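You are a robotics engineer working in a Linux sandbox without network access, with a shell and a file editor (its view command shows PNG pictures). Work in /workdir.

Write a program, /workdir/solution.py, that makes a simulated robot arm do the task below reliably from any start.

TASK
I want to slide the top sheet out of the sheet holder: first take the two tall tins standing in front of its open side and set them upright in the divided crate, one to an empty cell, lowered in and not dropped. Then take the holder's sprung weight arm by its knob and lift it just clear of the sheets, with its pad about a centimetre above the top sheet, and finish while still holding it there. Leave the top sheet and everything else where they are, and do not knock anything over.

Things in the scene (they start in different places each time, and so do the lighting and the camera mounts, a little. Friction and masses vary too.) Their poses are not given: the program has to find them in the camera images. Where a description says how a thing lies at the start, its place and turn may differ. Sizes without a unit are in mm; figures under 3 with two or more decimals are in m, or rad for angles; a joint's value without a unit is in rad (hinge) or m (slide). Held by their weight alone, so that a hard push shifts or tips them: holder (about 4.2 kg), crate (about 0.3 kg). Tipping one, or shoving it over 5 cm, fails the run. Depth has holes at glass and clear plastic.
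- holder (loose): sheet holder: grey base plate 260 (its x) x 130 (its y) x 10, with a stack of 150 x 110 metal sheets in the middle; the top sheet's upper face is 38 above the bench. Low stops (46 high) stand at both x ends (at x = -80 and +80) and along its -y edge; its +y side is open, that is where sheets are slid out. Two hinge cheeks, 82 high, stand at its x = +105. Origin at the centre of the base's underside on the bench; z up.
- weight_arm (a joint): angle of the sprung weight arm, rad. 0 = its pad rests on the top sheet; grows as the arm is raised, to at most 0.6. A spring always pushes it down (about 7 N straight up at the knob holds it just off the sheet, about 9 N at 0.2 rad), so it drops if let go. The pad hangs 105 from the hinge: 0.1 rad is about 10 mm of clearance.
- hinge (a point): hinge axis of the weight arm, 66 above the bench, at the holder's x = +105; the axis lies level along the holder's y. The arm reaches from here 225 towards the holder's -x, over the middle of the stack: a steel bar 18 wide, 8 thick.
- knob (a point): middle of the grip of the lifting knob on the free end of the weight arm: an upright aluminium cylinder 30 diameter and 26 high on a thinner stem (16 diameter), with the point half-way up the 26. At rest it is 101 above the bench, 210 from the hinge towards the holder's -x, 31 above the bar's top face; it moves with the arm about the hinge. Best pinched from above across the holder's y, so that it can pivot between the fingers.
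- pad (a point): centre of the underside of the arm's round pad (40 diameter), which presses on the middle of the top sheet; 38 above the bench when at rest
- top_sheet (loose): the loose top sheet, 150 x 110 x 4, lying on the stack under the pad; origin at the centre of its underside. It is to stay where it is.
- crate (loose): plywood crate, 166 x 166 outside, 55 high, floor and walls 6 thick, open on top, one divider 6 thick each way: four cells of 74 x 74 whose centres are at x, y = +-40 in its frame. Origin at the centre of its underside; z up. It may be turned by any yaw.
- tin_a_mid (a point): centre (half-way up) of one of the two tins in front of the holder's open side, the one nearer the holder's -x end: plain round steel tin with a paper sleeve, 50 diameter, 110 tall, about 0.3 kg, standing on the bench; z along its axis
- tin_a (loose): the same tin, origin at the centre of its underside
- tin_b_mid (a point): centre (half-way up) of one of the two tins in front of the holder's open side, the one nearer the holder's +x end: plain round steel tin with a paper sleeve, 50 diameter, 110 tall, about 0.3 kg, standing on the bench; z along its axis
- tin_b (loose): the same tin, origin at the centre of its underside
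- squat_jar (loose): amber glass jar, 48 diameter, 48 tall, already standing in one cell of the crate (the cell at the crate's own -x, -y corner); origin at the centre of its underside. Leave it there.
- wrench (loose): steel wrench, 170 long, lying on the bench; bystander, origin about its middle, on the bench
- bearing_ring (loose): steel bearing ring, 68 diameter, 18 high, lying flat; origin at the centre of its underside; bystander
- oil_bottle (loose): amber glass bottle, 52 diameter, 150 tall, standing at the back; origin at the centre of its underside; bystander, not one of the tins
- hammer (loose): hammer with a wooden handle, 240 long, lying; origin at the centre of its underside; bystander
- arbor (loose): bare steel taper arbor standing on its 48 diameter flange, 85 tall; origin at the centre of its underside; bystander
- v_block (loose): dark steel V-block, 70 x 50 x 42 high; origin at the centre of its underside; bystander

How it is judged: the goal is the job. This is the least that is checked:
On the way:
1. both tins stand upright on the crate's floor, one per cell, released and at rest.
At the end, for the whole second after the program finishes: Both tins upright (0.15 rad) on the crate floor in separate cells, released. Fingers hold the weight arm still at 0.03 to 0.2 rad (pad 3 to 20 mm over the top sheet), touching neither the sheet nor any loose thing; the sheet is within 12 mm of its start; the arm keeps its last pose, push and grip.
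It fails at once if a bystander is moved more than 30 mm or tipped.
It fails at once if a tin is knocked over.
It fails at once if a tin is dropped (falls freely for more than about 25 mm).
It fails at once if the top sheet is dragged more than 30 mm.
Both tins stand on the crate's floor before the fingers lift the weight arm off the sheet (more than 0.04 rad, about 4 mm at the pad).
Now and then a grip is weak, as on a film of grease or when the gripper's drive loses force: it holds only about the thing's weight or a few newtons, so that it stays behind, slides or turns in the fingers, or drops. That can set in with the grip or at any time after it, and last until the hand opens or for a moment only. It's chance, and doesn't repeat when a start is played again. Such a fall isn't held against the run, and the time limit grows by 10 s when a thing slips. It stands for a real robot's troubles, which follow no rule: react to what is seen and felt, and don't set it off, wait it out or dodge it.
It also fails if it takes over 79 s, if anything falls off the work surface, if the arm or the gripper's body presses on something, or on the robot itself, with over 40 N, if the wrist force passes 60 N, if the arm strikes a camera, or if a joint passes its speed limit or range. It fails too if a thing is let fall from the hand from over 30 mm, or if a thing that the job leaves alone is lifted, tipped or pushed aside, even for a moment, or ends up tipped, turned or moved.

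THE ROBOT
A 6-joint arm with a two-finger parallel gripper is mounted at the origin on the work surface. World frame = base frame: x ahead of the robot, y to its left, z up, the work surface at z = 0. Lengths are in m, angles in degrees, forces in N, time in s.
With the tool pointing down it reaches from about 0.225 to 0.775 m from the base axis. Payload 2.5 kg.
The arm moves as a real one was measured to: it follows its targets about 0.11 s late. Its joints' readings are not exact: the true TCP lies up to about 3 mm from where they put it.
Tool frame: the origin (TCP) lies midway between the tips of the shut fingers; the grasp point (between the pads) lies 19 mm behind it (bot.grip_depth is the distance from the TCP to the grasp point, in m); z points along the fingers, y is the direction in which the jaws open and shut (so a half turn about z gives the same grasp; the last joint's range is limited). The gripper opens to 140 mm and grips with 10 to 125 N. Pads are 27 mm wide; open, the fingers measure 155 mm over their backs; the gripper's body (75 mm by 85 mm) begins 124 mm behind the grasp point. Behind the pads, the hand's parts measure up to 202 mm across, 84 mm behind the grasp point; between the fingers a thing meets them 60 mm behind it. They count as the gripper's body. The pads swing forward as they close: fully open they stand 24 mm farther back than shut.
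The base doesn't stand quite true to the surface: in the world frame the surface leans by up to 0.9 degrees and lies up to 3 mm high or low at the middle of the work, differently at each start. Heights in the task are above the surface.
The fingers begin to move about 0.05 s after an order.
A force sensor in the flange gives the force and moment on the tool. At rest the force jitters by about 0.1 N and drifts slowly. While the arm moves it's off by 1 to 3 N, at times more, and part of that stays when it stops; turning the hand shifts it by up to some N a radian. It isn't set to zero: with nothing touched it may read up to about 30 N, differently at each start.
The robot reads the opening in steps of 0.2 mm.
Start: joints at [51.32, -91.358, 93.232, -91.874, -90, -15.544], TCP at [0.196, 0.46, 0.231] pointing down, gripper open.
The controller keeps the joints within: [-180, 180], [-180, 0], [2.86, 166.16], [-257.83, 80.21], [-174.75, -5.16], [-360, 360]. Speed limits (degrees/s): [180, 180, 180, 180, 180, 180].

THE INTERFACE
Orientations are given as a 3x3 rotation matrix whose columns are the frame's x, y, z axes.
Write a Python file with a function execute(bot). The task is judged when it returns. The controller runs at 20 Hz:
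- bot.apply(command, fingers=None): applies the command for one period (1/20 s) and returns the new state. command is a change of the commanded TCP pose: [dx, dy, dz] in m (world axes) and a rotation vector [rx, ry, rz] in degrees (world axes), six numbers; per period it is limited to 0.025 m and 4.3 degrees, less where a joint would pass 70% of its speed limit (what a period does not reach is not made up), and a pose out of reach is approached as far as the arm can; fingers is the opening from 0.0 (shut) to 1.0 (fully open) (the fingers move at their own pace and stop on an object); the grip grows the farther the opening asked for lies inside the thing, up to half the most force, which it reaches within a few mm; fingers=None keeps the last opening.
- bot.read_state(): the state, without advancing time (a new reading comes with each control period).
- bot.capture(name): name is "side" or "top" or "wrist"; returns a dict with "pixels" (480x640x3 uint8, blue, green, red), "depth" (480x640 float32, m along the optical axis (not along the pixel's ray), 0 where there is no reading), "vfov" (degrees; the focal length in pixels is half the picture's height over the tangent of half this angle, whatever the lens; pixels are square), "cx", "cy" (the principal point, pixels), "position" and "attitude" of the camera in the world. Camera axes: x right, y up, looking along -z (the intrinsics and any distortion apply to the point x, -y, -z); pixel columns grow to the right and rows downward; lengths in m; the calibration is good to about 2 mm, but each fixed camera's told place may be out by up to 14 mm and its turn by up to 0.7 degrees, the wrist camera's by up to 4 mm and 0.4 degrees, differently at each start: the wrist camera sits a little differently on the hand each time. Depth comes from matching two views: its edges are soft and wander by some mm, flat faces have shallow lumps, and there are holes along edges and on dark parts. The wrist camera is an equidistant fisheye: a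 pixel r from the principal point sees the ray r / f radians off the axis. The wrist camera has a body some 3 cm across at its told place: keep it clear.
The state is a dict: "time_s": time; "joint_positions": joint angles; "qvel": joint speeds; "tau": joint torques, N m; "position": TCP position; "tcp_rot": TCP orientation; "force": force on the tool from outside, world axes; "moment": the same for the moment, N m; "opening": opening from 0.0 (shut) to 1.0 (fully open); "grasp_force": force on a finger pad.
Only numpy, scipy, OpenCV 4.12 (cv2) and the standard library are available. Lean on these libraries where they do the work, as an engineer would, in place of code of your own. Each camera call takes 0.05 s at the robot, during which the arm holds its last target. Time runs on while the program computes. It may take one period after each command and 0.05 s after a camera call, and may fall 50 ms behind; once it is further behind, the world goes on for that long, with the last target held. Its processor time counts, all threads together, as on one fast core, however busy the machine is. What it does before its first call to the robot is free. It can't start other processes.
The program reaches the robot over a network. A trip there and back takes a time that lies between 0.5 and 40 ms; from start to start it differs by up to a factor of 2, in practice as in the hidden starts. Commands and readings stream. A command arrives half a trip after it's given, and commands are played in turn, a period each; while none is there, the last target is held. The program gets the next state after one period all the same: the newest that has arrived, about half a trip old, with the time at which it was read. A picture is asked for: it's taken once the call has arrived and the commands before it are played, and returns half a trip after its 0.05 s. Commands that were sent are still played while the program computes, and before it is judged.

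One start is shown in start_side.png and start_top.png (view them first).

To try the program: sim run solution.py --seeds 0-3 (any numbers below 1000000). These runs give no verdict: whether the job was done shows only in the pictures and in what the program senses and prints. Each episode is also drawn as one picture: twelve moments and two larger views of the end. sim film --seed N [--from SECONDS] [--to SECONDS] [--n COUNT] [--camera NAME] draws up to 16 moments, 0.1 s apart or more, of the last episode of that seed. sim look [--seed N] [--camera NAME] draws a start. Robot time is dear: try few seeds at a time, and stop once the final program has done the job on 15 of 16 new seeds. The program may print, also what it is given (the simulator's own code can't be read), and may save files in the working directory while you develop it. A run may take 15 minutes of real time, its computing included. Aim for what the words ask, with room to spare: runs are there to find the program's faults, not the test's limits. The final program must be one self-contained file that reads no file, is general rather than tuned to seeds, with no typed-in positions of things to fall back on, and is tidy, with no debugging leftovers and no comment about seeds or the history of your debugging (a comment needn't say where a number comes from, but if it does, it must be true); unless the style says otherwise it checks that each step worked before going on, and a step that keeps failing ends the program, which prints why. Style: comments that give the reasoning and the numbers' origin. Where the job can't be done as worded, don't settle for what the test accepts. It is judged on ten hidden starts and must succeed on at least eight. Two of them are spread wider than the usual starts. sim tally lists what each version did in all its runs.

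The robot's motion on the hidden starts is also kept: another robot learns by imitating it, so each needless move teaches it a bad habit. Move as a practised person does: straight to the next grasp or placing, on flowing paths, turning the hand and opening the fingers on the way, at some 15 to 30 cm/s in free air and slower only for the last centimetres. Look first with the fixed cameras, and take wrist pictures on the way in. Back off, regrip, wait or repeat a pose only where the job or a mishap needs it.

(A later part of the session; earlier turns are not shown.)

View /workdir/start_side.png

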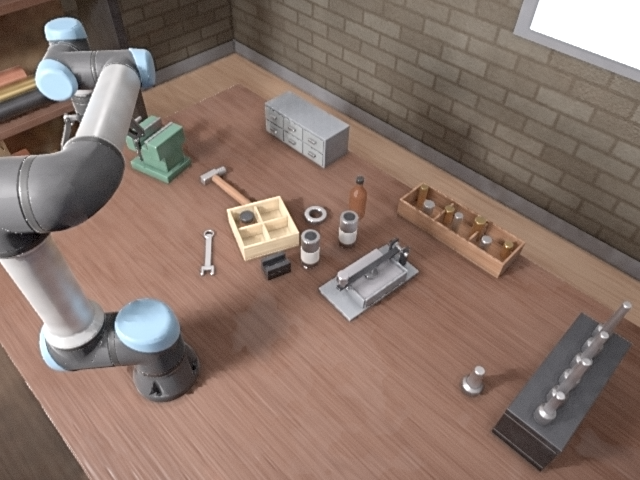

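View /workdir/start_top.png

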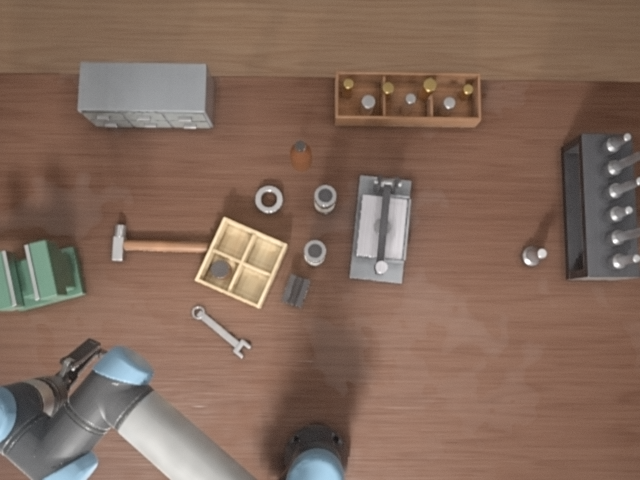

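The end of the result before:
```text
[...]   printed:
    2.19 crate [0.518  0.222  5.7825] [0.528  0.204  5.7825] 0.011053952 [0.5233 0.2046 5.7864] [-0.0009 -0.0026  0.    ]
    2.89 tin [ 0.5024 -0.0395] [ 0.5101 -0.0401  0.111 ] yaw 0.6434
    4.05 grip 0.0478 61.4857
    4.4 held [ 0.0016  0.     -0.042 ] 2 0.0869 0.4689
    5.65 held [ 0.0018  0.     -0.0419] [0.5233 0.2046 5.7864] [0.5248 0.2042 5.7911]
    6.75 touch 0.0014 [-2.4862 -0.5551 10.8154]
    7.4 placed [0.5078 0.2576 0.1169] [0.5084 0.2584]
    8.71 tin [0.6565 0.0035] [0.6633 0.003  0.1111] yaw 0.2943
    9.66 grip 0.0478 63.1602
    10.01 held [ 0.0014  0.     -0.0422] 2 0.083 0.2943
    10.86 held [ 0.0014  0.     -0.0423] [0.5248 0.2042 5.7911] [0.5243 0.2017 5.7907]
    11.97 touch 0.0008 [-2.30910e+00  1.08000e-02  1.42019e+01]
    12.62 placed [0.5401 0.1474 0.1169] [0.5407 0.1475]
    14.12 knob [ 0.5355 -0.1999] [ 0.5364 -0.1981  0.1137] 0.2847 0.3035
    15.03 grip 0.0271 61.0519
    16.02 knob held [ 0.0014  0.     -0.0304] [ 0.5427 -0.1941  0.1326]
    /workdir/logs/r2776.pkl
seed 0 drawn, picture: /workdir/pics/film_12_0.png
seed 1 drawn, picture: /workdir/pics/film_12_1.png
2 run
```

View /workdir/pics/film_12_0.png

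```bash
cd /workdir; cat > tr.py <<'E'
import pickle,sys,numpy as np,cv2
s0,st,pics=pickle.load(open('logs/r%s.pkl'%sys.argv[1],'rb'))
a,b=float(sys.argv[2]),float(sys.argv[3])
cmd=s0['position'].copy(); prev=s0; pi={i for n,i,r in pics}
for i,(c,f,s) in enumerate(st):
    cmd=cmd+c[:3]
    if a<=s['time_s']<=b:
        print('%5.2f'%s['time_s'],'P' if i in pi else ' ','c',(cmd*1e3).round(1),'e',((s['position']-cmd)*1e3).round(1),'v%.2f'%(np.linalg.norm(s['position']-prev['position'])/max(1e-3,s['time_s']-prev['time_s'])),'F',(s['force']-s0['force']).round(1),'M',(s['moment']-s0['moment']).round(2),'g %.1f %.0f'%(s['opening']*140,s['grasp_force']))
    prev=s
im=[cv2.resize(r['pixels'],(480,360)) for n,i,r in pics]; im+=[im[0]*0]*(-len(im)%4)
cv2.imwrite('m.png',np.vstack([np.hstack(im[i:i+4]) for i in range(0,len(im),4)]))
E
python3 tr.py 2775 1.9 8;python3 tr.py 2775 15.9 19
```

View /workdir/m.png

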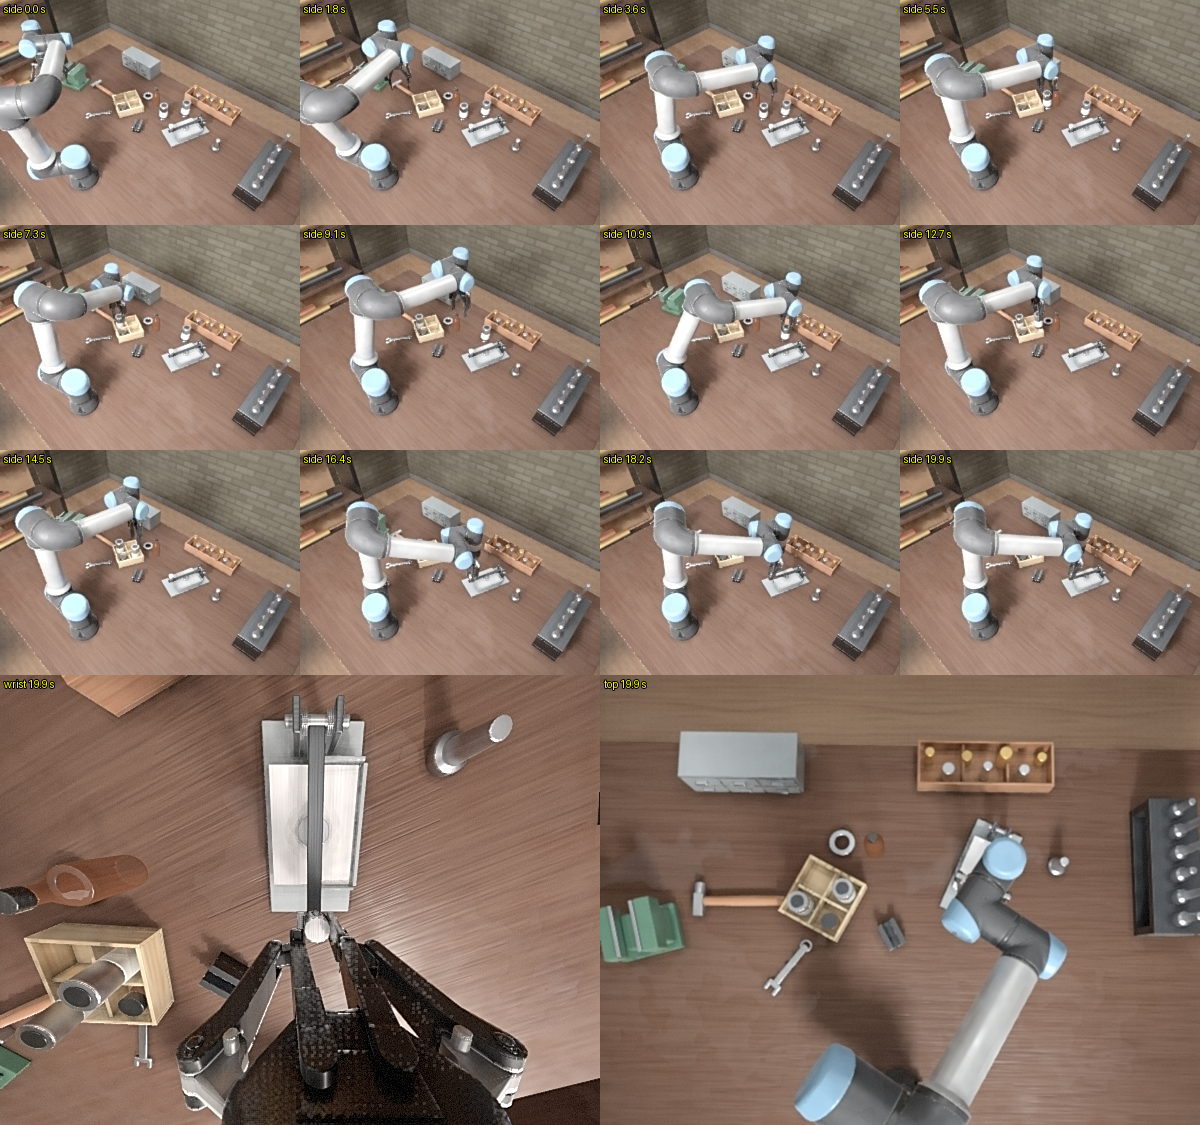

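```text
 1.94   c [407.1 200.1 234.3] e [-18.8  23.7  -0.2] v0.27 F [ 3.2 -0.2 -0.5] M [-0.04 -0.04 -0.01] g 88.0 0
 1.99   c [415.5 189.8 234.4] e [-18.8  23.7  -0.2] v0.27 F [ 2.6 -0.3 -0.5] M [-0.07 -0.05 -0.  ] g 88.0 0
 2.04   c [423.9 179.5 234.6] e [-18.8  23.7  -0.2] v0.27 F [ 3.3 -0.5 -0.7] M [-0.06 -0.06 -0.  ] g 88.0 0
 2.09   c [432.3 169.1 234.7] e [-18.8  23.7  -0.2] v0.27 F [ 2.8 -0.6 -0.9] M [-0.07 -0.05 -0.  ] g 88.0 0
 2.14   c [440.7 158.8 234.8] e [-18.8  23.7  -0.2] v0.27 F [ 2.8 -0.1 -0.4] M [-0.07 -0.06 -0.01] g 88.0 0
 2.19   c [449.1 148.4 234.9] e [-18.8  23.7  -0.2] v0.27 F [ 2.8 -1.3 -0.2] M [-0.08 -0.07 -0.01] g 88.0 0
 2.31 P c [457.4 138.  235.1] e [-11.6  14.6  -0.3] v0.21 F [ 4.  -0.8 -0.1] M [-0.1  -0.09 -0.01] g 88.0 0
 2.36   c [465.5 127.6 235.2] e [-15.2  19.5  -0.3] v0.14 F [ 1.9  0.4 -1. ] M [ 0.1   0.11 -0.01] g 88.0 0
 2.41   c [473.4 117.1 235.4] e [-16.8  22.2  -0.2] v0.20 F [ 3.4 -0.6 -0.6] M [ 0.02  0.01 -0.  ] g 88.0 0
 2.46   c [481.2 106.5 235.6] e [-17.3  23.4  -0.2] v0.24 F [ 3.7 -0.9 -0.7] M [-0.04 -0.05 -0.01] g 88.0 0
 2.51   c [488.9  95.9 235.7] e [-17.3  23.9  -0.3] v0.25 F [ 3.2 -2.2 -0.7] M [-0.09 -0.07 -0.01] g 88.0 0
 2.56   c [496.4  85.3 235.9] e [-17.2  24.2  -0.3] v0.26 F [ 4.3 -1.6  0.2] M [-0.1  -0.09 -0.01] g 88.0 0
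 2.61   c [504.   74.7 236.1] e [-17.   24.3  -0.3] v0.26 F [ 4.6 -2.2 -0.5] M [-0.11 -0.09 -0.01] g 88.0 0
 2.66   c [511.4  64.  236.3] e [-16.9  24.3  -0.4] v0.26 F [ 4.2 -1.8 -0.2] M [-0.12 -0.07 -0.  ] g 88.0 0
 2.71   c [518.9  53.3 236.5] e [-16.8  24.4  -0.4] v0.26 F [ 4.6 -1.6 -1.1] M [-0.12 -0.1  -0.01] g 88.0 0
 2.76   c [526.4  42.7 236.7] e [-16.9  24.4  -0.4] v0.26 F [ 5.6 -1.2 -1.1] M [-0.13 -0.1  -0.02] g 88.0 0
 2.81   c [534.   32.1 236.9] e [-16.9  24.3  -0.3] v0.26 F [ 4.8 -2.5 -0.7] M [-0.15 -0.08 -0.01] g 88.0 0
 2.86   c [541.6  21.5 237.1] e [-17.   24.3  -0.3] v0.26 F [ 4.5 -2.4  0. ] M [-0.13 -0.07 -0.  ] g 88.0 0
 2.91   c [549.3  10.9 237.3] e [-17.2  24.2  -0.3] v0.26 F [ 5.6 -3.3 -0.4] M [-0.16 -0.1  -0.02] g 88.0 0
 2.96   c [5.572e+02 4.000e-01 2.373e+02] e [-17.4  24.2  -0.1] v0.26 F [ 4.8 -2.5  0.1] M [-0.15 -0.08 -0.01] g 88.0 0
 3.01   c [564.7  -9.4 236. ] e [-17.2  23.4   1.3] v0.26 F [ 4.  -3.7  0. ] M [-0.17 -0.08 -0.  ] g 88.0 0
 3.06   c [571.2 -17.7 233.1] e [-15.9  21.3   3.9] v0.26 F [ 6.4 -3.1  0.6] M [-0.2  -0.16 -0.03] g 88.0 0
 3.11   c [576.7 -24.5 228.9] e [-14.1  18.4   6.9] v0.24 F [ 6.6 -2.6  0.2] M [-0.26 -0.16 -0.01] g 88.0 0
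 3.16   c [581.2 -30.1 223.3] e [-12.1  15.5   9.9] v0.22 F [ 5.7 -3.7 -0.1] M [-0.26 -0.18 -0.02] g 88.0 0
 3.21   c [584.9 -34.7 216.3] e [-10.1  12.8  13. ] v0.20 F [ 5.7 -4.2  0.3] M [-0.27 -0.17 -0.01] g 88.0 0
 3.32 P c [587.9 -38.1 207.8] e [-5.2  5.8 11. ] v0.15 F [ 5.8 -4.3 -0.8] M [-0.24 -0.12 -0.01] g 88.0 0
 3.37   c [590.5 -40.2 197.5] e [-5.4  5.4 17.3] v0.11 F [ 5.  -4.3  1.6] M [-0.18 -0.07 -0.01] g 88.0 0
 3.42   c [592.5 -40.8 185.2] e [-4.8  3.6 23.1] v0.15 F [ 5.1 -3.7  1.5] M [-0.22 -0.1  -0.01] g 88.0 0
 3.47   c [594.  -40.2 171.9] e [-3.8  1.  27. ] v0.20 F [ 5.1 -3.   1.3] M [-0.22 -0.11 -0.01] g 88.0 0
 3.52   c [595.3 -39.3 158.7] e [-3.1 -0.7 28.9] v0.23 F [ 6.  -3.5 -0.1] M [-0.25 -0.12 -0.01] g 88.0 0
 3.57   c [596.5 -38.6 145.4] e [-2.7 -1.4 29.6] v0.25 F [ 5.6 -4.6  0.4] M [-0.22 -0.11 -0.01] g 88.0 0
 3.62   c [597.3 -38.1 132.7] e [-2.1 -1.5 29.4] v0.26 F [ 5.5 -4.1 -1. ] M [-0.21 -0.13 -0.01] g 88.0 0
 3.67   c [597.6 -37.9 121.6] e [-1.3 -1.1 27.4] v0.26 F [ 5.4 -3.1 -0.3] M [-0.14 -0.12 -0.  ] g 88.0 0
 3.72   c [597.6 -37.8 112.2] e [-0.6 -0.5 24.4] v0.25 F [ 5.7 -3.4 -1.4] M [-0.17 -0.14 -0.01] g 88.0 0
 3.77   c [597.6 -37.8 104.5] e [-0.3 -0.2 20.8] v0.23 F [ 6.  -4.  -0.4] M [-0.18 -0.13 -0.01] g 88.0 0
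 3.82   c [597.6 -37.8  98.5] e [-0.2 -0.1 17. ] v0.20 F [ 7.1 -3.5 -0.8] M [-0.19 -0.14 -0.01] g 88.0 0
 3.87   c [597.6 -37.8  93.9] e [-0.2  0.  13.5] v0.16 F [ 5.7 -3.2 -1.4] M [-0.17 -0.09 -0.01] g 88.0 0
 3.92   c [597.6 -37.8  89.4] e [-0.2  0.  11.5] v0.13 F [ 5.7 -2.7 -1.4] M [-0.16 -0.11 -0.01] g 88.0 0
 3.97   c [597.6 -37.8  85. ] e [-0.1  0.  10.5] v0.11 F [ 5.4 -3.3 -0.9] M [-0.17 -0.1  -0.01] g 88.0 0
 4.02   c [597.6 -37.8  80.9] e [-0.1  0.   9.9] v0.10 F [ 5.2 -2.2 -0.1] M [-0.14 -0.1  -0.02] g 88.0 0
 4.07   c [597.6 -37.8  78.4] e [-0.   0.   7.9] v0.09 F [ 5.6 -3.   0.4] M [-0.16 -0.1  -0.01] g 88.0 0
 4.12   c [597.6 -37.8  77.5] e [-0.1  0.   5. ] v0.08 F [ 6.4 -4.1 -0.8] M [-0.19 -0.12 -0.01] g 80.2 0
 4.17   c [597.6 -37.8  77.5] e [-0.2  0.1  2.3] v0.05 F [ 5.5 -3.3 -1. ] M [-0.16 -0.12 -0.01] g 67.7 0
 4.22   c [597.6 -37.8  77.5] e [-0.1  0.   0.9] v0.03 F [ 6.4 -3.  -0.4] M [-0.16 -0.11 -0.03] g 55.3 0
 4.27   c [597.6 -37.8  77.5] e [ 0.3 -0.   0.9] v0.01 F [ 4.5 -3.5  7.2] M [-0.11  0.46  0.01] g 47.5 62
 4.32   c [597.6 -37.8  77.5] e [ 0.4 -0.   0.9] v0.00 F [ 4.3 -2.6 10.6] M [0.33 0.77 0.02] g 47.5 62
 4.37   c [597.6 -37.8  78.4] e [ 0.4 -0.  -0. ] v0.00 F [ 4.2 -2.8 10. ] M [0.31 0.79 0.02] g 47.5 62
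 4.42   c [597.6 -37.8  80.9] e [ 0.3 -0.  -2.4] v0.00 F [ 5.5 -3.   3. ] M [-0.03  0.22  0.  ] g 47.5 61
 4.47   c [597.6 -37.8  84.9] e [-0.1  0.  -6. ] v0.01 F [ 6.1 -3.3 -4. ] M [-0.17 -0.1  -0.02] g 47.5 62
 4.52   c [597.6 -37.8  89.4] e [-0.3  0.1 -8.5] v0.04 F [ 5.6 -3.6 -3.5] M [-0.17 -0.09 -0.01] g 47.5 62
 4.57   c [597.6 -37.8  94. ] e [-0.3  0.1 -9.9] v0.07 F [ 6.1 -3.3 -3.4] M [-0.17 -0.11 -0.02] g 47.5 62
 4.62   c [597.6 -37.8 100.1] e [ -0.3   0.1 -11.9] v0.08 F [ 4.9 -3.6 -3.3] M [-0.17 -0.09 -0.02] g 47.5 62
 4.67   c [597.6 -37.8 107.9] e [ -0.3   0.1 -14.9] v0.10 F [ 5.5 -3.6 -4.3] M [-0.16 -0.1  -0.01] g 47.5 62
 4.78 P c [597.6 -37.8 117.4] e [  0.2  -0.  -12.3] v0.10 F [ 5.7 -3.7 -2.7] M [-0.2  -0.19 -0.01] g 47.5 62
 4.83   c [597.4 -37.5 128.3] e [ -0.1  -0.3 -18.9] v0.08 F [ 5.7 -3.4 -5.2] M [-0.18 -0.08 -0.01] g 47.5 62
 4.88   c [596.4 -35.7 137.8] e [  0.7  -1.9 -21.4] v0.14 F [ 6.  -3.7 -3.8] M [-0.21 -0.11 -0.01] g 47.5 62
 4.93   c [594.6 -32.7 145.4] e [  2.3  -4.3 -20. ] v0.18 F [ 6.5 -3.  -2.8] M [-0.27 -0.18 -0.01] g 47.5 62
 4.98   c [592.2 -28.5 151.4] e [  4.1  -7.  -16.9] v0.18 F [ 6.9 -4.6 -1.5] M [-0.33 -0.19 -0.01] g 47.5 62
 5.03   c [589.  -23.  155.9] e [  5.8  -9.9 -13.6] v0.17 F [ 7.  -4.5 -1.5] M [-0.31 -0.21 -0.02] g 47.5 62
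 5.08   c [584.9 -15.9 159. ] e [  7.6 -13.  -10.3] v0.16 F [ 6.2 -4.2 -2.2] M [-0.32 -0.18 -0.01] g 47.5 62
 5.13   c [579.8  -7.3 160.7] e [  9.6 -16.4  -7. ] v0.16 F [ 5.6 -4.9 -2.4] M [-0.35 -0.21 -0.01] g 47.5 62
 5.18   c [573.9   3.  160.9] e [ 11.6 -19.8  -3.8] v0.17 F [ 6.  -5.8 -1.9] M [-0.37 -0.19 -0.01] g 47.5 62
 5.23   c [567.3  14.4 161. ] e [ 13.5 -22.9  -1.8] v0.20 F [ 7.1 -5.2 -2. ] M [-0.34 -0.22 -0.01] g 47.5 62
 5.28   c [560.6  25.8 161.2] e [ 14.5 -24.7  -1. ] v0.23 F [ 7.  -4.9 -2.8] M [-0.3  -0.18 -0.01] g 47.5 62
 5.33   c [553.9  37.3 161.3] e [ 14.9 -25.4  -0.7] v0.25 F [ 5.9 -4.1 -2.6] M [-0.23 -0.12 -0.01] g 47.5 62
 5.38   c [547.3  48.7 161.4] e [ 15.1 -25.6  -0.5] v0.26 F [ 6.5 -3.5 -2.2] M [-0.2  -0.13 -0.02] g 47.5 62
 5.43   c [540.6  60.2 161.5] e [ 15.1 -25.7  -0.5] v0.26 F [ 6.5 -4.7 -2.9] M [-0.23 -0.12 -0.02] g 47.5 62
 5.48   c [534.   71.7 161.7] e [ 15.  -25.8  -0.4] v0.26 F [ 6.4 -4.9 -2.8] M [-0.22 -0.12 -0.02] g 47.5 62
 5.53   c [528.2  83.6 161.8] e [ 14.3 -26.2  -0.4] v0.26 F [ 6.5 -4.9 -2.5] M [-0.23 -0.08 -0.01] g 47.5 62
 5.58   c [523.1  95.9 161.9] e [ 13.  -26.9  -0.4] v0.26 F [ 5.5 -5.  -2.2] M [-0.26 -0.04 -0.01] g 47.5 62
 5.63   c [518.8 108.4 162. ] e [ 11.4 -27.6  -0.4] v0.26 F [ 5.4 -4.5 -2.3] M [-0.25 -0.02 -0.02] g 47.5 62
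 5.68   c [515.3 121.2 162.2] e [  9.7 -28.2  -0.4] v0.26 F [ 6.5 -5.3 -2.1] M [-0.3  -0.   -0.01] g 47.5 62
 5.73   c [512.7 134.2 162.3] e [  7.9 -28.8  -0.4] v0.26 F [ 6.8 -5.9 -0.8] M [-0.26 -0.01 -0.01] g 47.5 62
 5.78   c [510.7 147.3 162.4] e [  6.3 -29.2  -0.3] v0.26 F [ 7.  -6.5 -1.9] M [-0.27 -0.03 -0.02] g 47.5 62
 5.83   c [508.8 160.4 162.5] e [  5.3 -29.5  -0.4] v0.26 F [ 7.3 -5.9 -2.9] M [-0.24 -0.06 -0.02] g 47.5 62
 5.88   c [506.8 173.6 162.7] e [  4.8 -29.6  -0.4] v0.26 F [ 7.1 -6.9 -1.5] M [-0.27 -0.09 -0.02] g 47.5 62
 5.93   c [504.9 186.7 162.8] e [  4.6 -29.7  -0.4] v0.26 F [ 8.1 -5.3 -2.1] M [-0.26 -0.1  -0.02] g 47.5 62
 5.98   c [502.9 199.8 162.9] e [  4.6 -29.7  -0.5] v0.26 F [ 7.4 -5.1 -1.9] M [-0.23 -0.09 -0.01] g 47.5 62
 6.03   c [501.1 212.6 163. ] e [  4.5 -29.4  -0.4] v0.26 F [ 7.9 -6.  -2.4] M [-0.25 -0.11 -0.03] g 47.5 62
 6.14 P c [499.5 223.8 162.7] e [  2.4 -17.2   0.2] v0.22 F [ 7.  -5.4 -1.7] M [-0.11 -0.06 -0.02] g 47.5 62
 6.19   c [498.4 233.2 160.6] e [  2.6 -19.7   2.1] v0.14 F [ 7.6 -8.6 -2.2] M [-0.49 -0.15 -0.02] g 47.5 62
 6.24   c [497.5 240.8 157.1] e [  2.4 -18.9   5. ] v0.17 F [ 6.6 -6.2 -2.1] M [-0.28 -0.09 -0.01] g 47.5 62
 6.29   c [496.8 246.6 152.2] e [  2.1 -16.3   8.1] v0.18 F [ 6.9 -6.3 -1. ] M [-0.14 -0.11 -0.02] g 47.5 62
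 6.34   c [496.3 251.1 145.9] e [  1.7 -13.2  11.2] v0.17 F [ 7.5 -5.7 -1.5] M [-0.11 -0.11 -0.02] g 47.5 62
 6.39   c [495.9 254.3 137.9] e [  1.3 -10.1  14.6] v0.16 F [ 7.3 -6.3 -1.6] M [-0.13 -0.07 -0.02] g 47.5 62
 6.44   c [495.6 255.9 128.4] e [ 1.  -6.8 18.2] v0.15 F [ 7.1 -5.3 -1.8] M [-0.11 -0.1  -0.02] g 47.5 62
 6.49   c [495.6 256.1 119.9] e [ 0.7 -3.5 19.1] v0.17 F [ 6.8 -5.5 -2.1] M [-0.09 -0.09 -0.01] g 47.5 62
 6.54   c [495.6 256.1 113.2] e [ 0.3 -1.5 17.4] v0.17 F [ 6.8 -6.  -2.4] M [-0.14 -0.1  -0.02] g 47.5 62
 6.59   c [495.6 256.1 108.1] e [-0.  -0.6 14.4] v0.16 F [ 7.2 -6.2 -3.3] M [-0.2  -0.1  -0.02] g 47.5 62
 6.64   c [495.6 256.1 103.6] e [-0.2 -0.2 11.9] v0.14 F [ 7.5 -6.2 -2.9] M [-0.23 -0.1  -0.02] g 47.5 62
 6.69   c [495.6 256.1  99.2] e [-0.3 -0.1 10.6] v0.11 F [ 8.4 -6.  -2.7] M [-0.25 -0.12 -0.03] g 47.5 62
 6.74   c [495.6 256.1  94.8] e [-0.2 -0.1 10.1] v0.10 F [ 6.8 -6.2 -2.3] M [-0.26 -0.09 -0.  ] g 47.5 62
 6.79   c [495.6 256.1  91.3] e [-0.2 -0.   9. ] v0.09 F [ 7.  -6.5 -2.5] M [-0.26 -0.1  -0.01] g 47.5 62
 6.84   c [495.6 256.1  89.5] e [-0.2 -0.   6.6] v0.08 F [ 7.5 -6.3 -3.2] M [-0.27 -0.12 -0.01] g 47.5 62
 6.89   c [495.6 256.1  88.7] e [-0.3 -0.1  4. ] v0.07 F [ 7.5 -6.3 -1.9] M [-0.25 -0.11 -0.01] g 47.5 62
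 6.94   c [495.6 256.1  87.9] e [-0.3 -0.1  2.5] v0.05 F [ 7.3 -6.3 -2.5] M [-0.26 -0.1  -0.01] g 47.5 62
 6.99   c [495.6 256.1  87.1] e [-0.3 -0.1  1.9] v0.03 F [ 7.5 -6.3 -2.5] M [-0.26 -0.1  -0.01] g 47.5 62
 7.04   c [495.6 256.1  86.3] e [-0.2 -0.   1.7] v0.02 F [ 7.3 -6.5 -2.4] M [-0.28 -0.1  -0.01] g 47.5 62
 7.09   c [495.6 256.1  85.5] e [-0.2 -0.   1.6] v0.02 F [ 6.8 -6.  -2.4] M [-0.25 -0.1  -0.  ] g 47.5 62
 7.14   c [495.6 256.1  84.7] e [ 0.2 -0.   2.1] v0.01 F [ 4.  -8.3 15. ] M [-0.84  1.18  0.03] g 47.5 64
 7.19   c [495.6 256.1  84.7] e [0.5 0.  2. ] v0.01 F [ 1.1 -9.6 25. ] M [-1.26  2.34  0.04] g 47.5 64
 7.24   c [495.6 256.1  84.7] e [0.3 0.1 1.2] v0.02 F [ 8.2 -5.7 -0.9] M [-0.24 -0.13 -0.02] g 55.4 0
 7.29   c [495.6 256.1  84.7] e [0.  0.  0.4] v0.02 F [ 7.4 -6.2 -0.7] M [-0.28 -0.11 -0.02] g 67.7 0
 7.34   c [495.6 256.1  85.6] e [-0.  -0.  -0.8] v0.01 F [ 7.8 -6.9 -0.6] M [-0.3  -0.12 -0.02] g 71.9 0
 7.39   c [495.6 256.1  88.1] e [-0.1 -0.  -3.1] v0.00 F [ 7.7 -6.7 -0.6] M [-0.29 -0.13 -0.02] g 72.0 0
 7.44   c [495.6 256.1  92.3] e [-0.1 -0.  -6.4] v0.02 F [ 7.6 -6.7 -1.6] M [-0.3  -0.13 -0.02] g 72.0 0
 7.49   c [495.6 256.1  98.3] e [ -0.2  -0.  -10. ] v0.05 F [ 7.7 -6.  -0.8] M [-0.27 -0.12 -0.01] g 72.0 0
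 7.54   c [495.6 256.1 105.9] e [ -0.2  -0.1 -13.9] v0.08 F [ 7.8 -5.3 -1.6] M [-0.27 -0.12 -0.01] g 72.0 0
 7.59   c [495.6 256.1 115.3] e [ -0.2  -0.1 -17.7] v0.11 F [ 7.6 -6.1 -1.9] M [-0.27 -0.11 -0.02] g 72.0 0
 7.64   c [495.6 256.1 126.4] e [ -0.2  -0.  -21.6] v0.14 F [ 7.7 -6.3 -1.7] M [-0.28 -0.12 -0.02] g 72.0 0
 7.69   c [495.6 256.1 139.1] e [ -0.1  -0.  -25.4] v0.18 F [ 7.5 -6.  -1.2] M [-0.28 -0.12 -0.01] g 72.0 0
 7.74   c [495.7 255.9 152.4] e [ -0.2   0.2 -28.1] v0.21 F [ 7.3 -5.8 -1. ] M [-0.26 -0.11 -0.02] g 72.0 0
 7.79   c [496.6 254.3 164.5] e [ -0.9   1.7 -28.3] v0.24 F [ 7.4 -5.7 -0.8] M [-0.24 -0.09 -0.02] g 72.0 0
 7.90 P c [498.1 251.4 174.6] e [ -1.1   3.5 -15.5] v0.21 F [ 7.5 -5.3  1.4] M [-0.21 -0.13 -0.01] g 72.0 0
 7.95   c [500.3 247.4 182.9] e [ -3.1   6.3 -17.6] v0.13 F [ 6.3 -5.5 -1. ] M [-0.18 -0.01 -0.01] g 79.8 0
 8.00   c [503.1 242.2 189.8] e [ -4.8   9.2 -17.1] v0.16 F [ 6.4 -5.5 -0.3] M [-0.16 -0.05 -0.01] g 87.6 0
15.90   c [ 499.9 -175.7  135.1] e [-2.2 -2.5 22.9] v0.15 F [  7.9 -12.3   1. ] M [-0.56 -0.01 -0.01] g 66.1 0
15.95   c [ 500.8 -173.8  125.6] e [-2.2 -4.  22.9] v0.19 F [  7.8 -12.    0.5] M [-0.52 -0.04 -0.01] g 66.1 0
16.00   c [ 500.9 -173.6  117.6] e [-1.3 -2.6 20.6] v0.21 F [  8.  -11.6   0.4] M [-0.41 -0.08 -0.01] g 66.1 0
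16.05   c [ 500.9 -173.6  111.4] e [-0.6 -1.2 17.3] v0.19 F [  7.6 -11.6  -0.7] M [-0.36 -0.07 -0.01] g 66.1 0
16.10   c [ 500.9 -173.6  106.7] e [-0.3 -0.4 13.8] v0.16 F [  8.4 -11.4  -0.7] M [-0.39 -0.07 -0.01] g 66.1 0
16.15   c [ 500.9 -173.6  102.2] e [-0.2 -0.1 11.7] v0.13 F [  8.2 -11.7  -1.5] M [-0.42 -0.06 -0.01] g 66.1 0
16.20   c [ 500.9 -173.6   97.7] e [-0.1  0.  10.7] v0.11 F [  7.9 -12.1  -0.5] M [-0.42 -0.06 -0.01] g 66.1 0
16.25   c [ 500.9 -173.6   93.5] e [-0.1  0.  10.1] v0.10 F [  8.  -12.2   0.3] M [-0.43 -0.05 -0.01] g 66.1 0
16.30   c [ 500.9 -173.6   91. ] e [-0.   0.   8.2] v0.09 F [  8.  -12.3  -0.7] M [-0.43 -0.05 -0.01] g 66.1 0
16.35   c [ 500.9 -173.6   90. ] e [-0.1  0.1  5.2] v0.08 F [  7.2 -12.1  -0.4] M [-0.44 -0.02 -0.01] g 58.1 0
16.40   c [ 500.9 -173.6   90. ] e [-0.2  0.1  2.4] v0.06 F [  7.2 -12.   -1.1] M [-0.43 -0.05 -0.01] g 46.1 0
16.45   c [ 500.9 -173.6   90. ] e [-0.1  0.1  1. ] v0.03 F [  8.2 -11.5  -1. ] M [-0.42 -0.07 -0.01] g 36.2 0
16.50   c [ 500.9 -173.6   90. ] e [-0.2 -0.4  0.7] v0.01 F [-2.  -8.  17.8] M [ 0.66  3.29 -0.03] g 26.7 61
16.55   c [ 500.9 -173.6   90. ] e [-0.2 -0.3  0.8] v0.00 F [-0.2 -9.4 15.3] M [ 0.16  2.72 -0.02] g 26.7 61
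16.60   c [ 501.  -173.6   90.3] e [-0.2 -0.3  0.5] v0.00 F [-0.1 -9.9 15. ] M [ 0.14  2.72 -0.03] g 26.7 61
16.65   c [ 501.  -173.6   91.2] e [-0.3 -0.3 -0.3] v0.00 F [  0.6 -10.4  11.5] M [-0.09  2.43 -0.02] g 26.7 61
16.70   c [ 501.1 -173.6   92.5] e [-0.5 -0.2 -1.5] v0.00 F [  3.7 -12.5   1.9] M [-0.84  1.29 -0.02] g 26.7 61
16.75   c [ 501.3 -173.7   94.2] e [-0.7 -0.1 -2.9] v0.01 F [  7.5 -14.6  -8.7] M [-1.68 -0.11 -0.01] g 26.6 61
16.80   c [ 501.5 -173.8   96.1] e [-0.8 -0.1 -4.1] v0.02 F [  8.  -15.1  -8.5] M [-1.71 -0.15 -0.02] g 26.6 61
16.85   c [ 501.7 -173.9   98.3] e [-0.9 -0.  -4.8] v0.03 F [  7.5 -14.9  -7.7] M [-1.7  -0.16 -0.01] g 26.6 61
16.90   c [ 501.9 -174.   100.5] e [-1.  -0.  -5.2] v0.04 F [  8.3 -15.5  -8.2] M [-1.75 -0.19 -0.  ] g 26.6 61
16.95   c [ 502.2 -174.1  102.7] e [-1.  -0.  -5.4] v0.04 F [  7.2 -16.2  -9.1] M [-1.78 -0.2   0.02] g 26.6 61
17.00   c [ 502.5 -174.2  104.8] e [-1.  -0.  -5.4] v0.04 F [  7.4 -15.9  -8.6] M [-1.8  -0.28  0.03] g 26.6 61
17.05   c [ 502.8 -174.3  106.8] e [-1.  -0.  -5.2] v0.04 F [  7.7 -15.4  -8.3] M [-1.8  -0.33  0.05] g 26.6 61
17.10   c [ 503.  -174.4  108.4] e [-1.  -0.1 -4.8] v0.04 F [  7.9 -15.3  -9. ] M [-1.86 -0.39  0.06] g 26.6 61
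17.15   c [ 503.2 -174.5  109.8] e [-0.9 -0.1 -4.2] v0.04 F [  6.8 -15.7  -9.4] M [-1.9  -0.43  0.07] g 26.6 61
17.20   c [ 503.3 -174.6  110.6] e [-0.7 -0.2 -3.3] v0.03 F [  7.6 -16.   -9.9] M [-1.93 -0.49  0.1 ] g 26.6 61
17.25   c [ 503.4 -174.6  110.9] e [-0.6 -0.3 -2.2] v0.03 F [  6.6 -15.9  -9.7] M [-1.95 -0.48  0.11] g 26.6 61
17.30   c [ 503.4 -174.6  110.9] e [-0.4 -0.4 -1.4] v0.02 F [  7.2 -16.1 -10. ] M [-1.97 -0.52  0.11] g 26.6 61
17.35   c [ 503.4 -174.6  110.9] e [-0.3 -0.4 -0.9] v0.01 F [  7.7 -16.3 -10.3] M [-2.02 -0.59  0.11] g 26.6 61
17.40   c [ 503.4 -174.6  110.9] e [-0.3 -0.4 -0.7] v0.00 F [  7.4 -16.7 -10.2] M [-2.09 -0.7   0.11] g 26.6 61
17.45   c [ 503.4 -174.6  110.9] e [-0.3 -0.4 -0.6] v0.00 F [  7.8 -16.9 -10.3] M [-2.15 -0.79  0.12] g 26.6 61
17.50   c [ 503.4 -174.6  110.9] e [-0.3 -0.4 -0.6] v0.00 F [  7.8 -17.3 -10.6] M [-2.17 -0.83  0.11] g 26.6 61
17.55   c [ 503.4 -174.6  110.9] e [-0.3 -0.4 -0.5] v0.00 F [  8.5 -17.3 -11. ] M [-2.23 -0.94  0.12] g 26.6 61
17.66 P c [ 503.4 -174.6  110.9] e [-0.3 -0.4 -0.5] v0.00 F [  8.2 -17.3 -11. ] M [-2.25 -0.96  0.12] g 26.6 61
17.71   c [ 503.4 -174.6  110.9] e [-0.3 -0.4 -0.5] v0.00 F [  8.1 -17.6 -11.1] M [-2.26 -0.96  0.13] g 26.6 61
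17.76   c [ 503.4 -174.6  110.9] e [-0.3 -0.4 -0.5] v0.00 F [  8.2 -17.3 -10.8] M [-2.25 -0.97  0.13] g 26.6 61
17.81   c [ 503.4 -174.6  110.9] e [-0.3 -0.4 -0.5] v0.00 F [  8.3 -17.2 -11.2] M [-2.25 -0.96  0.12] g 26.6 61
17.86   c [ 503.4 -174.6  110.9] e [-0.3 -0.4 -0.5] v0.00 F [  8.4 -17.1 -11.3] M [-2.25 -0.96  0.12] g 26.6 61
17.91   c [ 503.4 -174.6  110.9] e [-0.3 -0.4 -0.5] v0.00 F [  8.1 -17.3 -11.1] M [-2.25 -0.96  0.12] g 26.6 61
17.96   c [ 503.4 -174.6  110.9] e [-0.3 -0.4 -0.5] v0.00 F [  8.4 -17.5 -11.3] M [-2.25 -0.97  0.13] g 26.6 61
18.01   c [ 503.4 -174.6  110.9] e [-0.3 -0.4 -0.5] v0.00 F [  8.3 -17.5 -10.7] M [-2.25 -0.97  0.12] g 26.6 61
18.06   c [ 503.4 -174.6  110.9] e [-0.3 -0.4 -0.5] v0.00 F [  8.4 -17.5 -11.4] M [-2.25 -0.97  0.12] g 26.6 61
18.11   c [ 503.4 -174.6  110.9] e [-0.3 -0.4 -0.5] v0.00 F [  8.4 -17.2 -11.1] M [-2.25 -0.97  0.12] g 26.6 61
18.16   c [ 503.4 -174.6  110.9] e [-0.3 -0.4 -0.5] v0.00 F [  8.3 -17.4 -10.8] M [-2.25 -0.97  0.13] g 26.6 61
18.21   c [ 503.4 -174.6  110.9] e [-0.3 -0.4 -0.5] v0.00 F [  7.9 -17.2 -11.1] M [-2.24 -0.96  0.13] g 26.6 61
18.26   c [ 503.4 -174.6  110.9] e [-0.3 -0.4 -0.5] v0.00 F [  8.4 -17.4 -10.8] M [-2.25 -0.96  0.12] g 26.6 61
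18.31   c [ 503.4 -174.6  110.9] e [-0.3 -0.4 -0.5] v0.00 F [  8.2 -17.6 -10.6] M [-2.25 -0.96  0.12] g 26.6 61
18.36   c [ 503.4 -174.6  110.9] e [-0.3 -0.4 -0.5] v0.00 F [  8.3 -17.2 -10.9] M [-2.25 -0.96  0.12] g 26.6 61
18.41   c [ 503.4 -174.6  110.9] e [-0.3 -0.4 -0.5] v0.00 F [  8.4 -17.4 -11. ] M [-2.24 -0.96  0.13] g 26.6 61
18.46   c [ 503.4 -174.6  110.9] e [-0.3 -0.4 -0.5] v0.00 F [  8.2 -17.3 -11.1] M [-2.25 -0.97  0.12] g 26.6 61
18.51   c [ 503.4 -174.6  110.9] e [-0.3 -0.4 -0.5] v0.00 F [  8.2 -17.2 -10.8] M [-2.25 -0.97  0.12] g 26.6 61
18.56   c [ 503.4 -174.6  110.9] e [-0.3 -0.4 -0.5] v0.00 F [  8.1 -17.4 -11. ] M [-2.25 -0.96  0.12] g 26.6 61
18.61   c [ 503.4 -174.6  110.9] e [-0.3 -0.4 -0.5] v0.00 F [  8.  -17.7 -10.9] M [-2.26 -0.97  0.12] g 26.6 61
```

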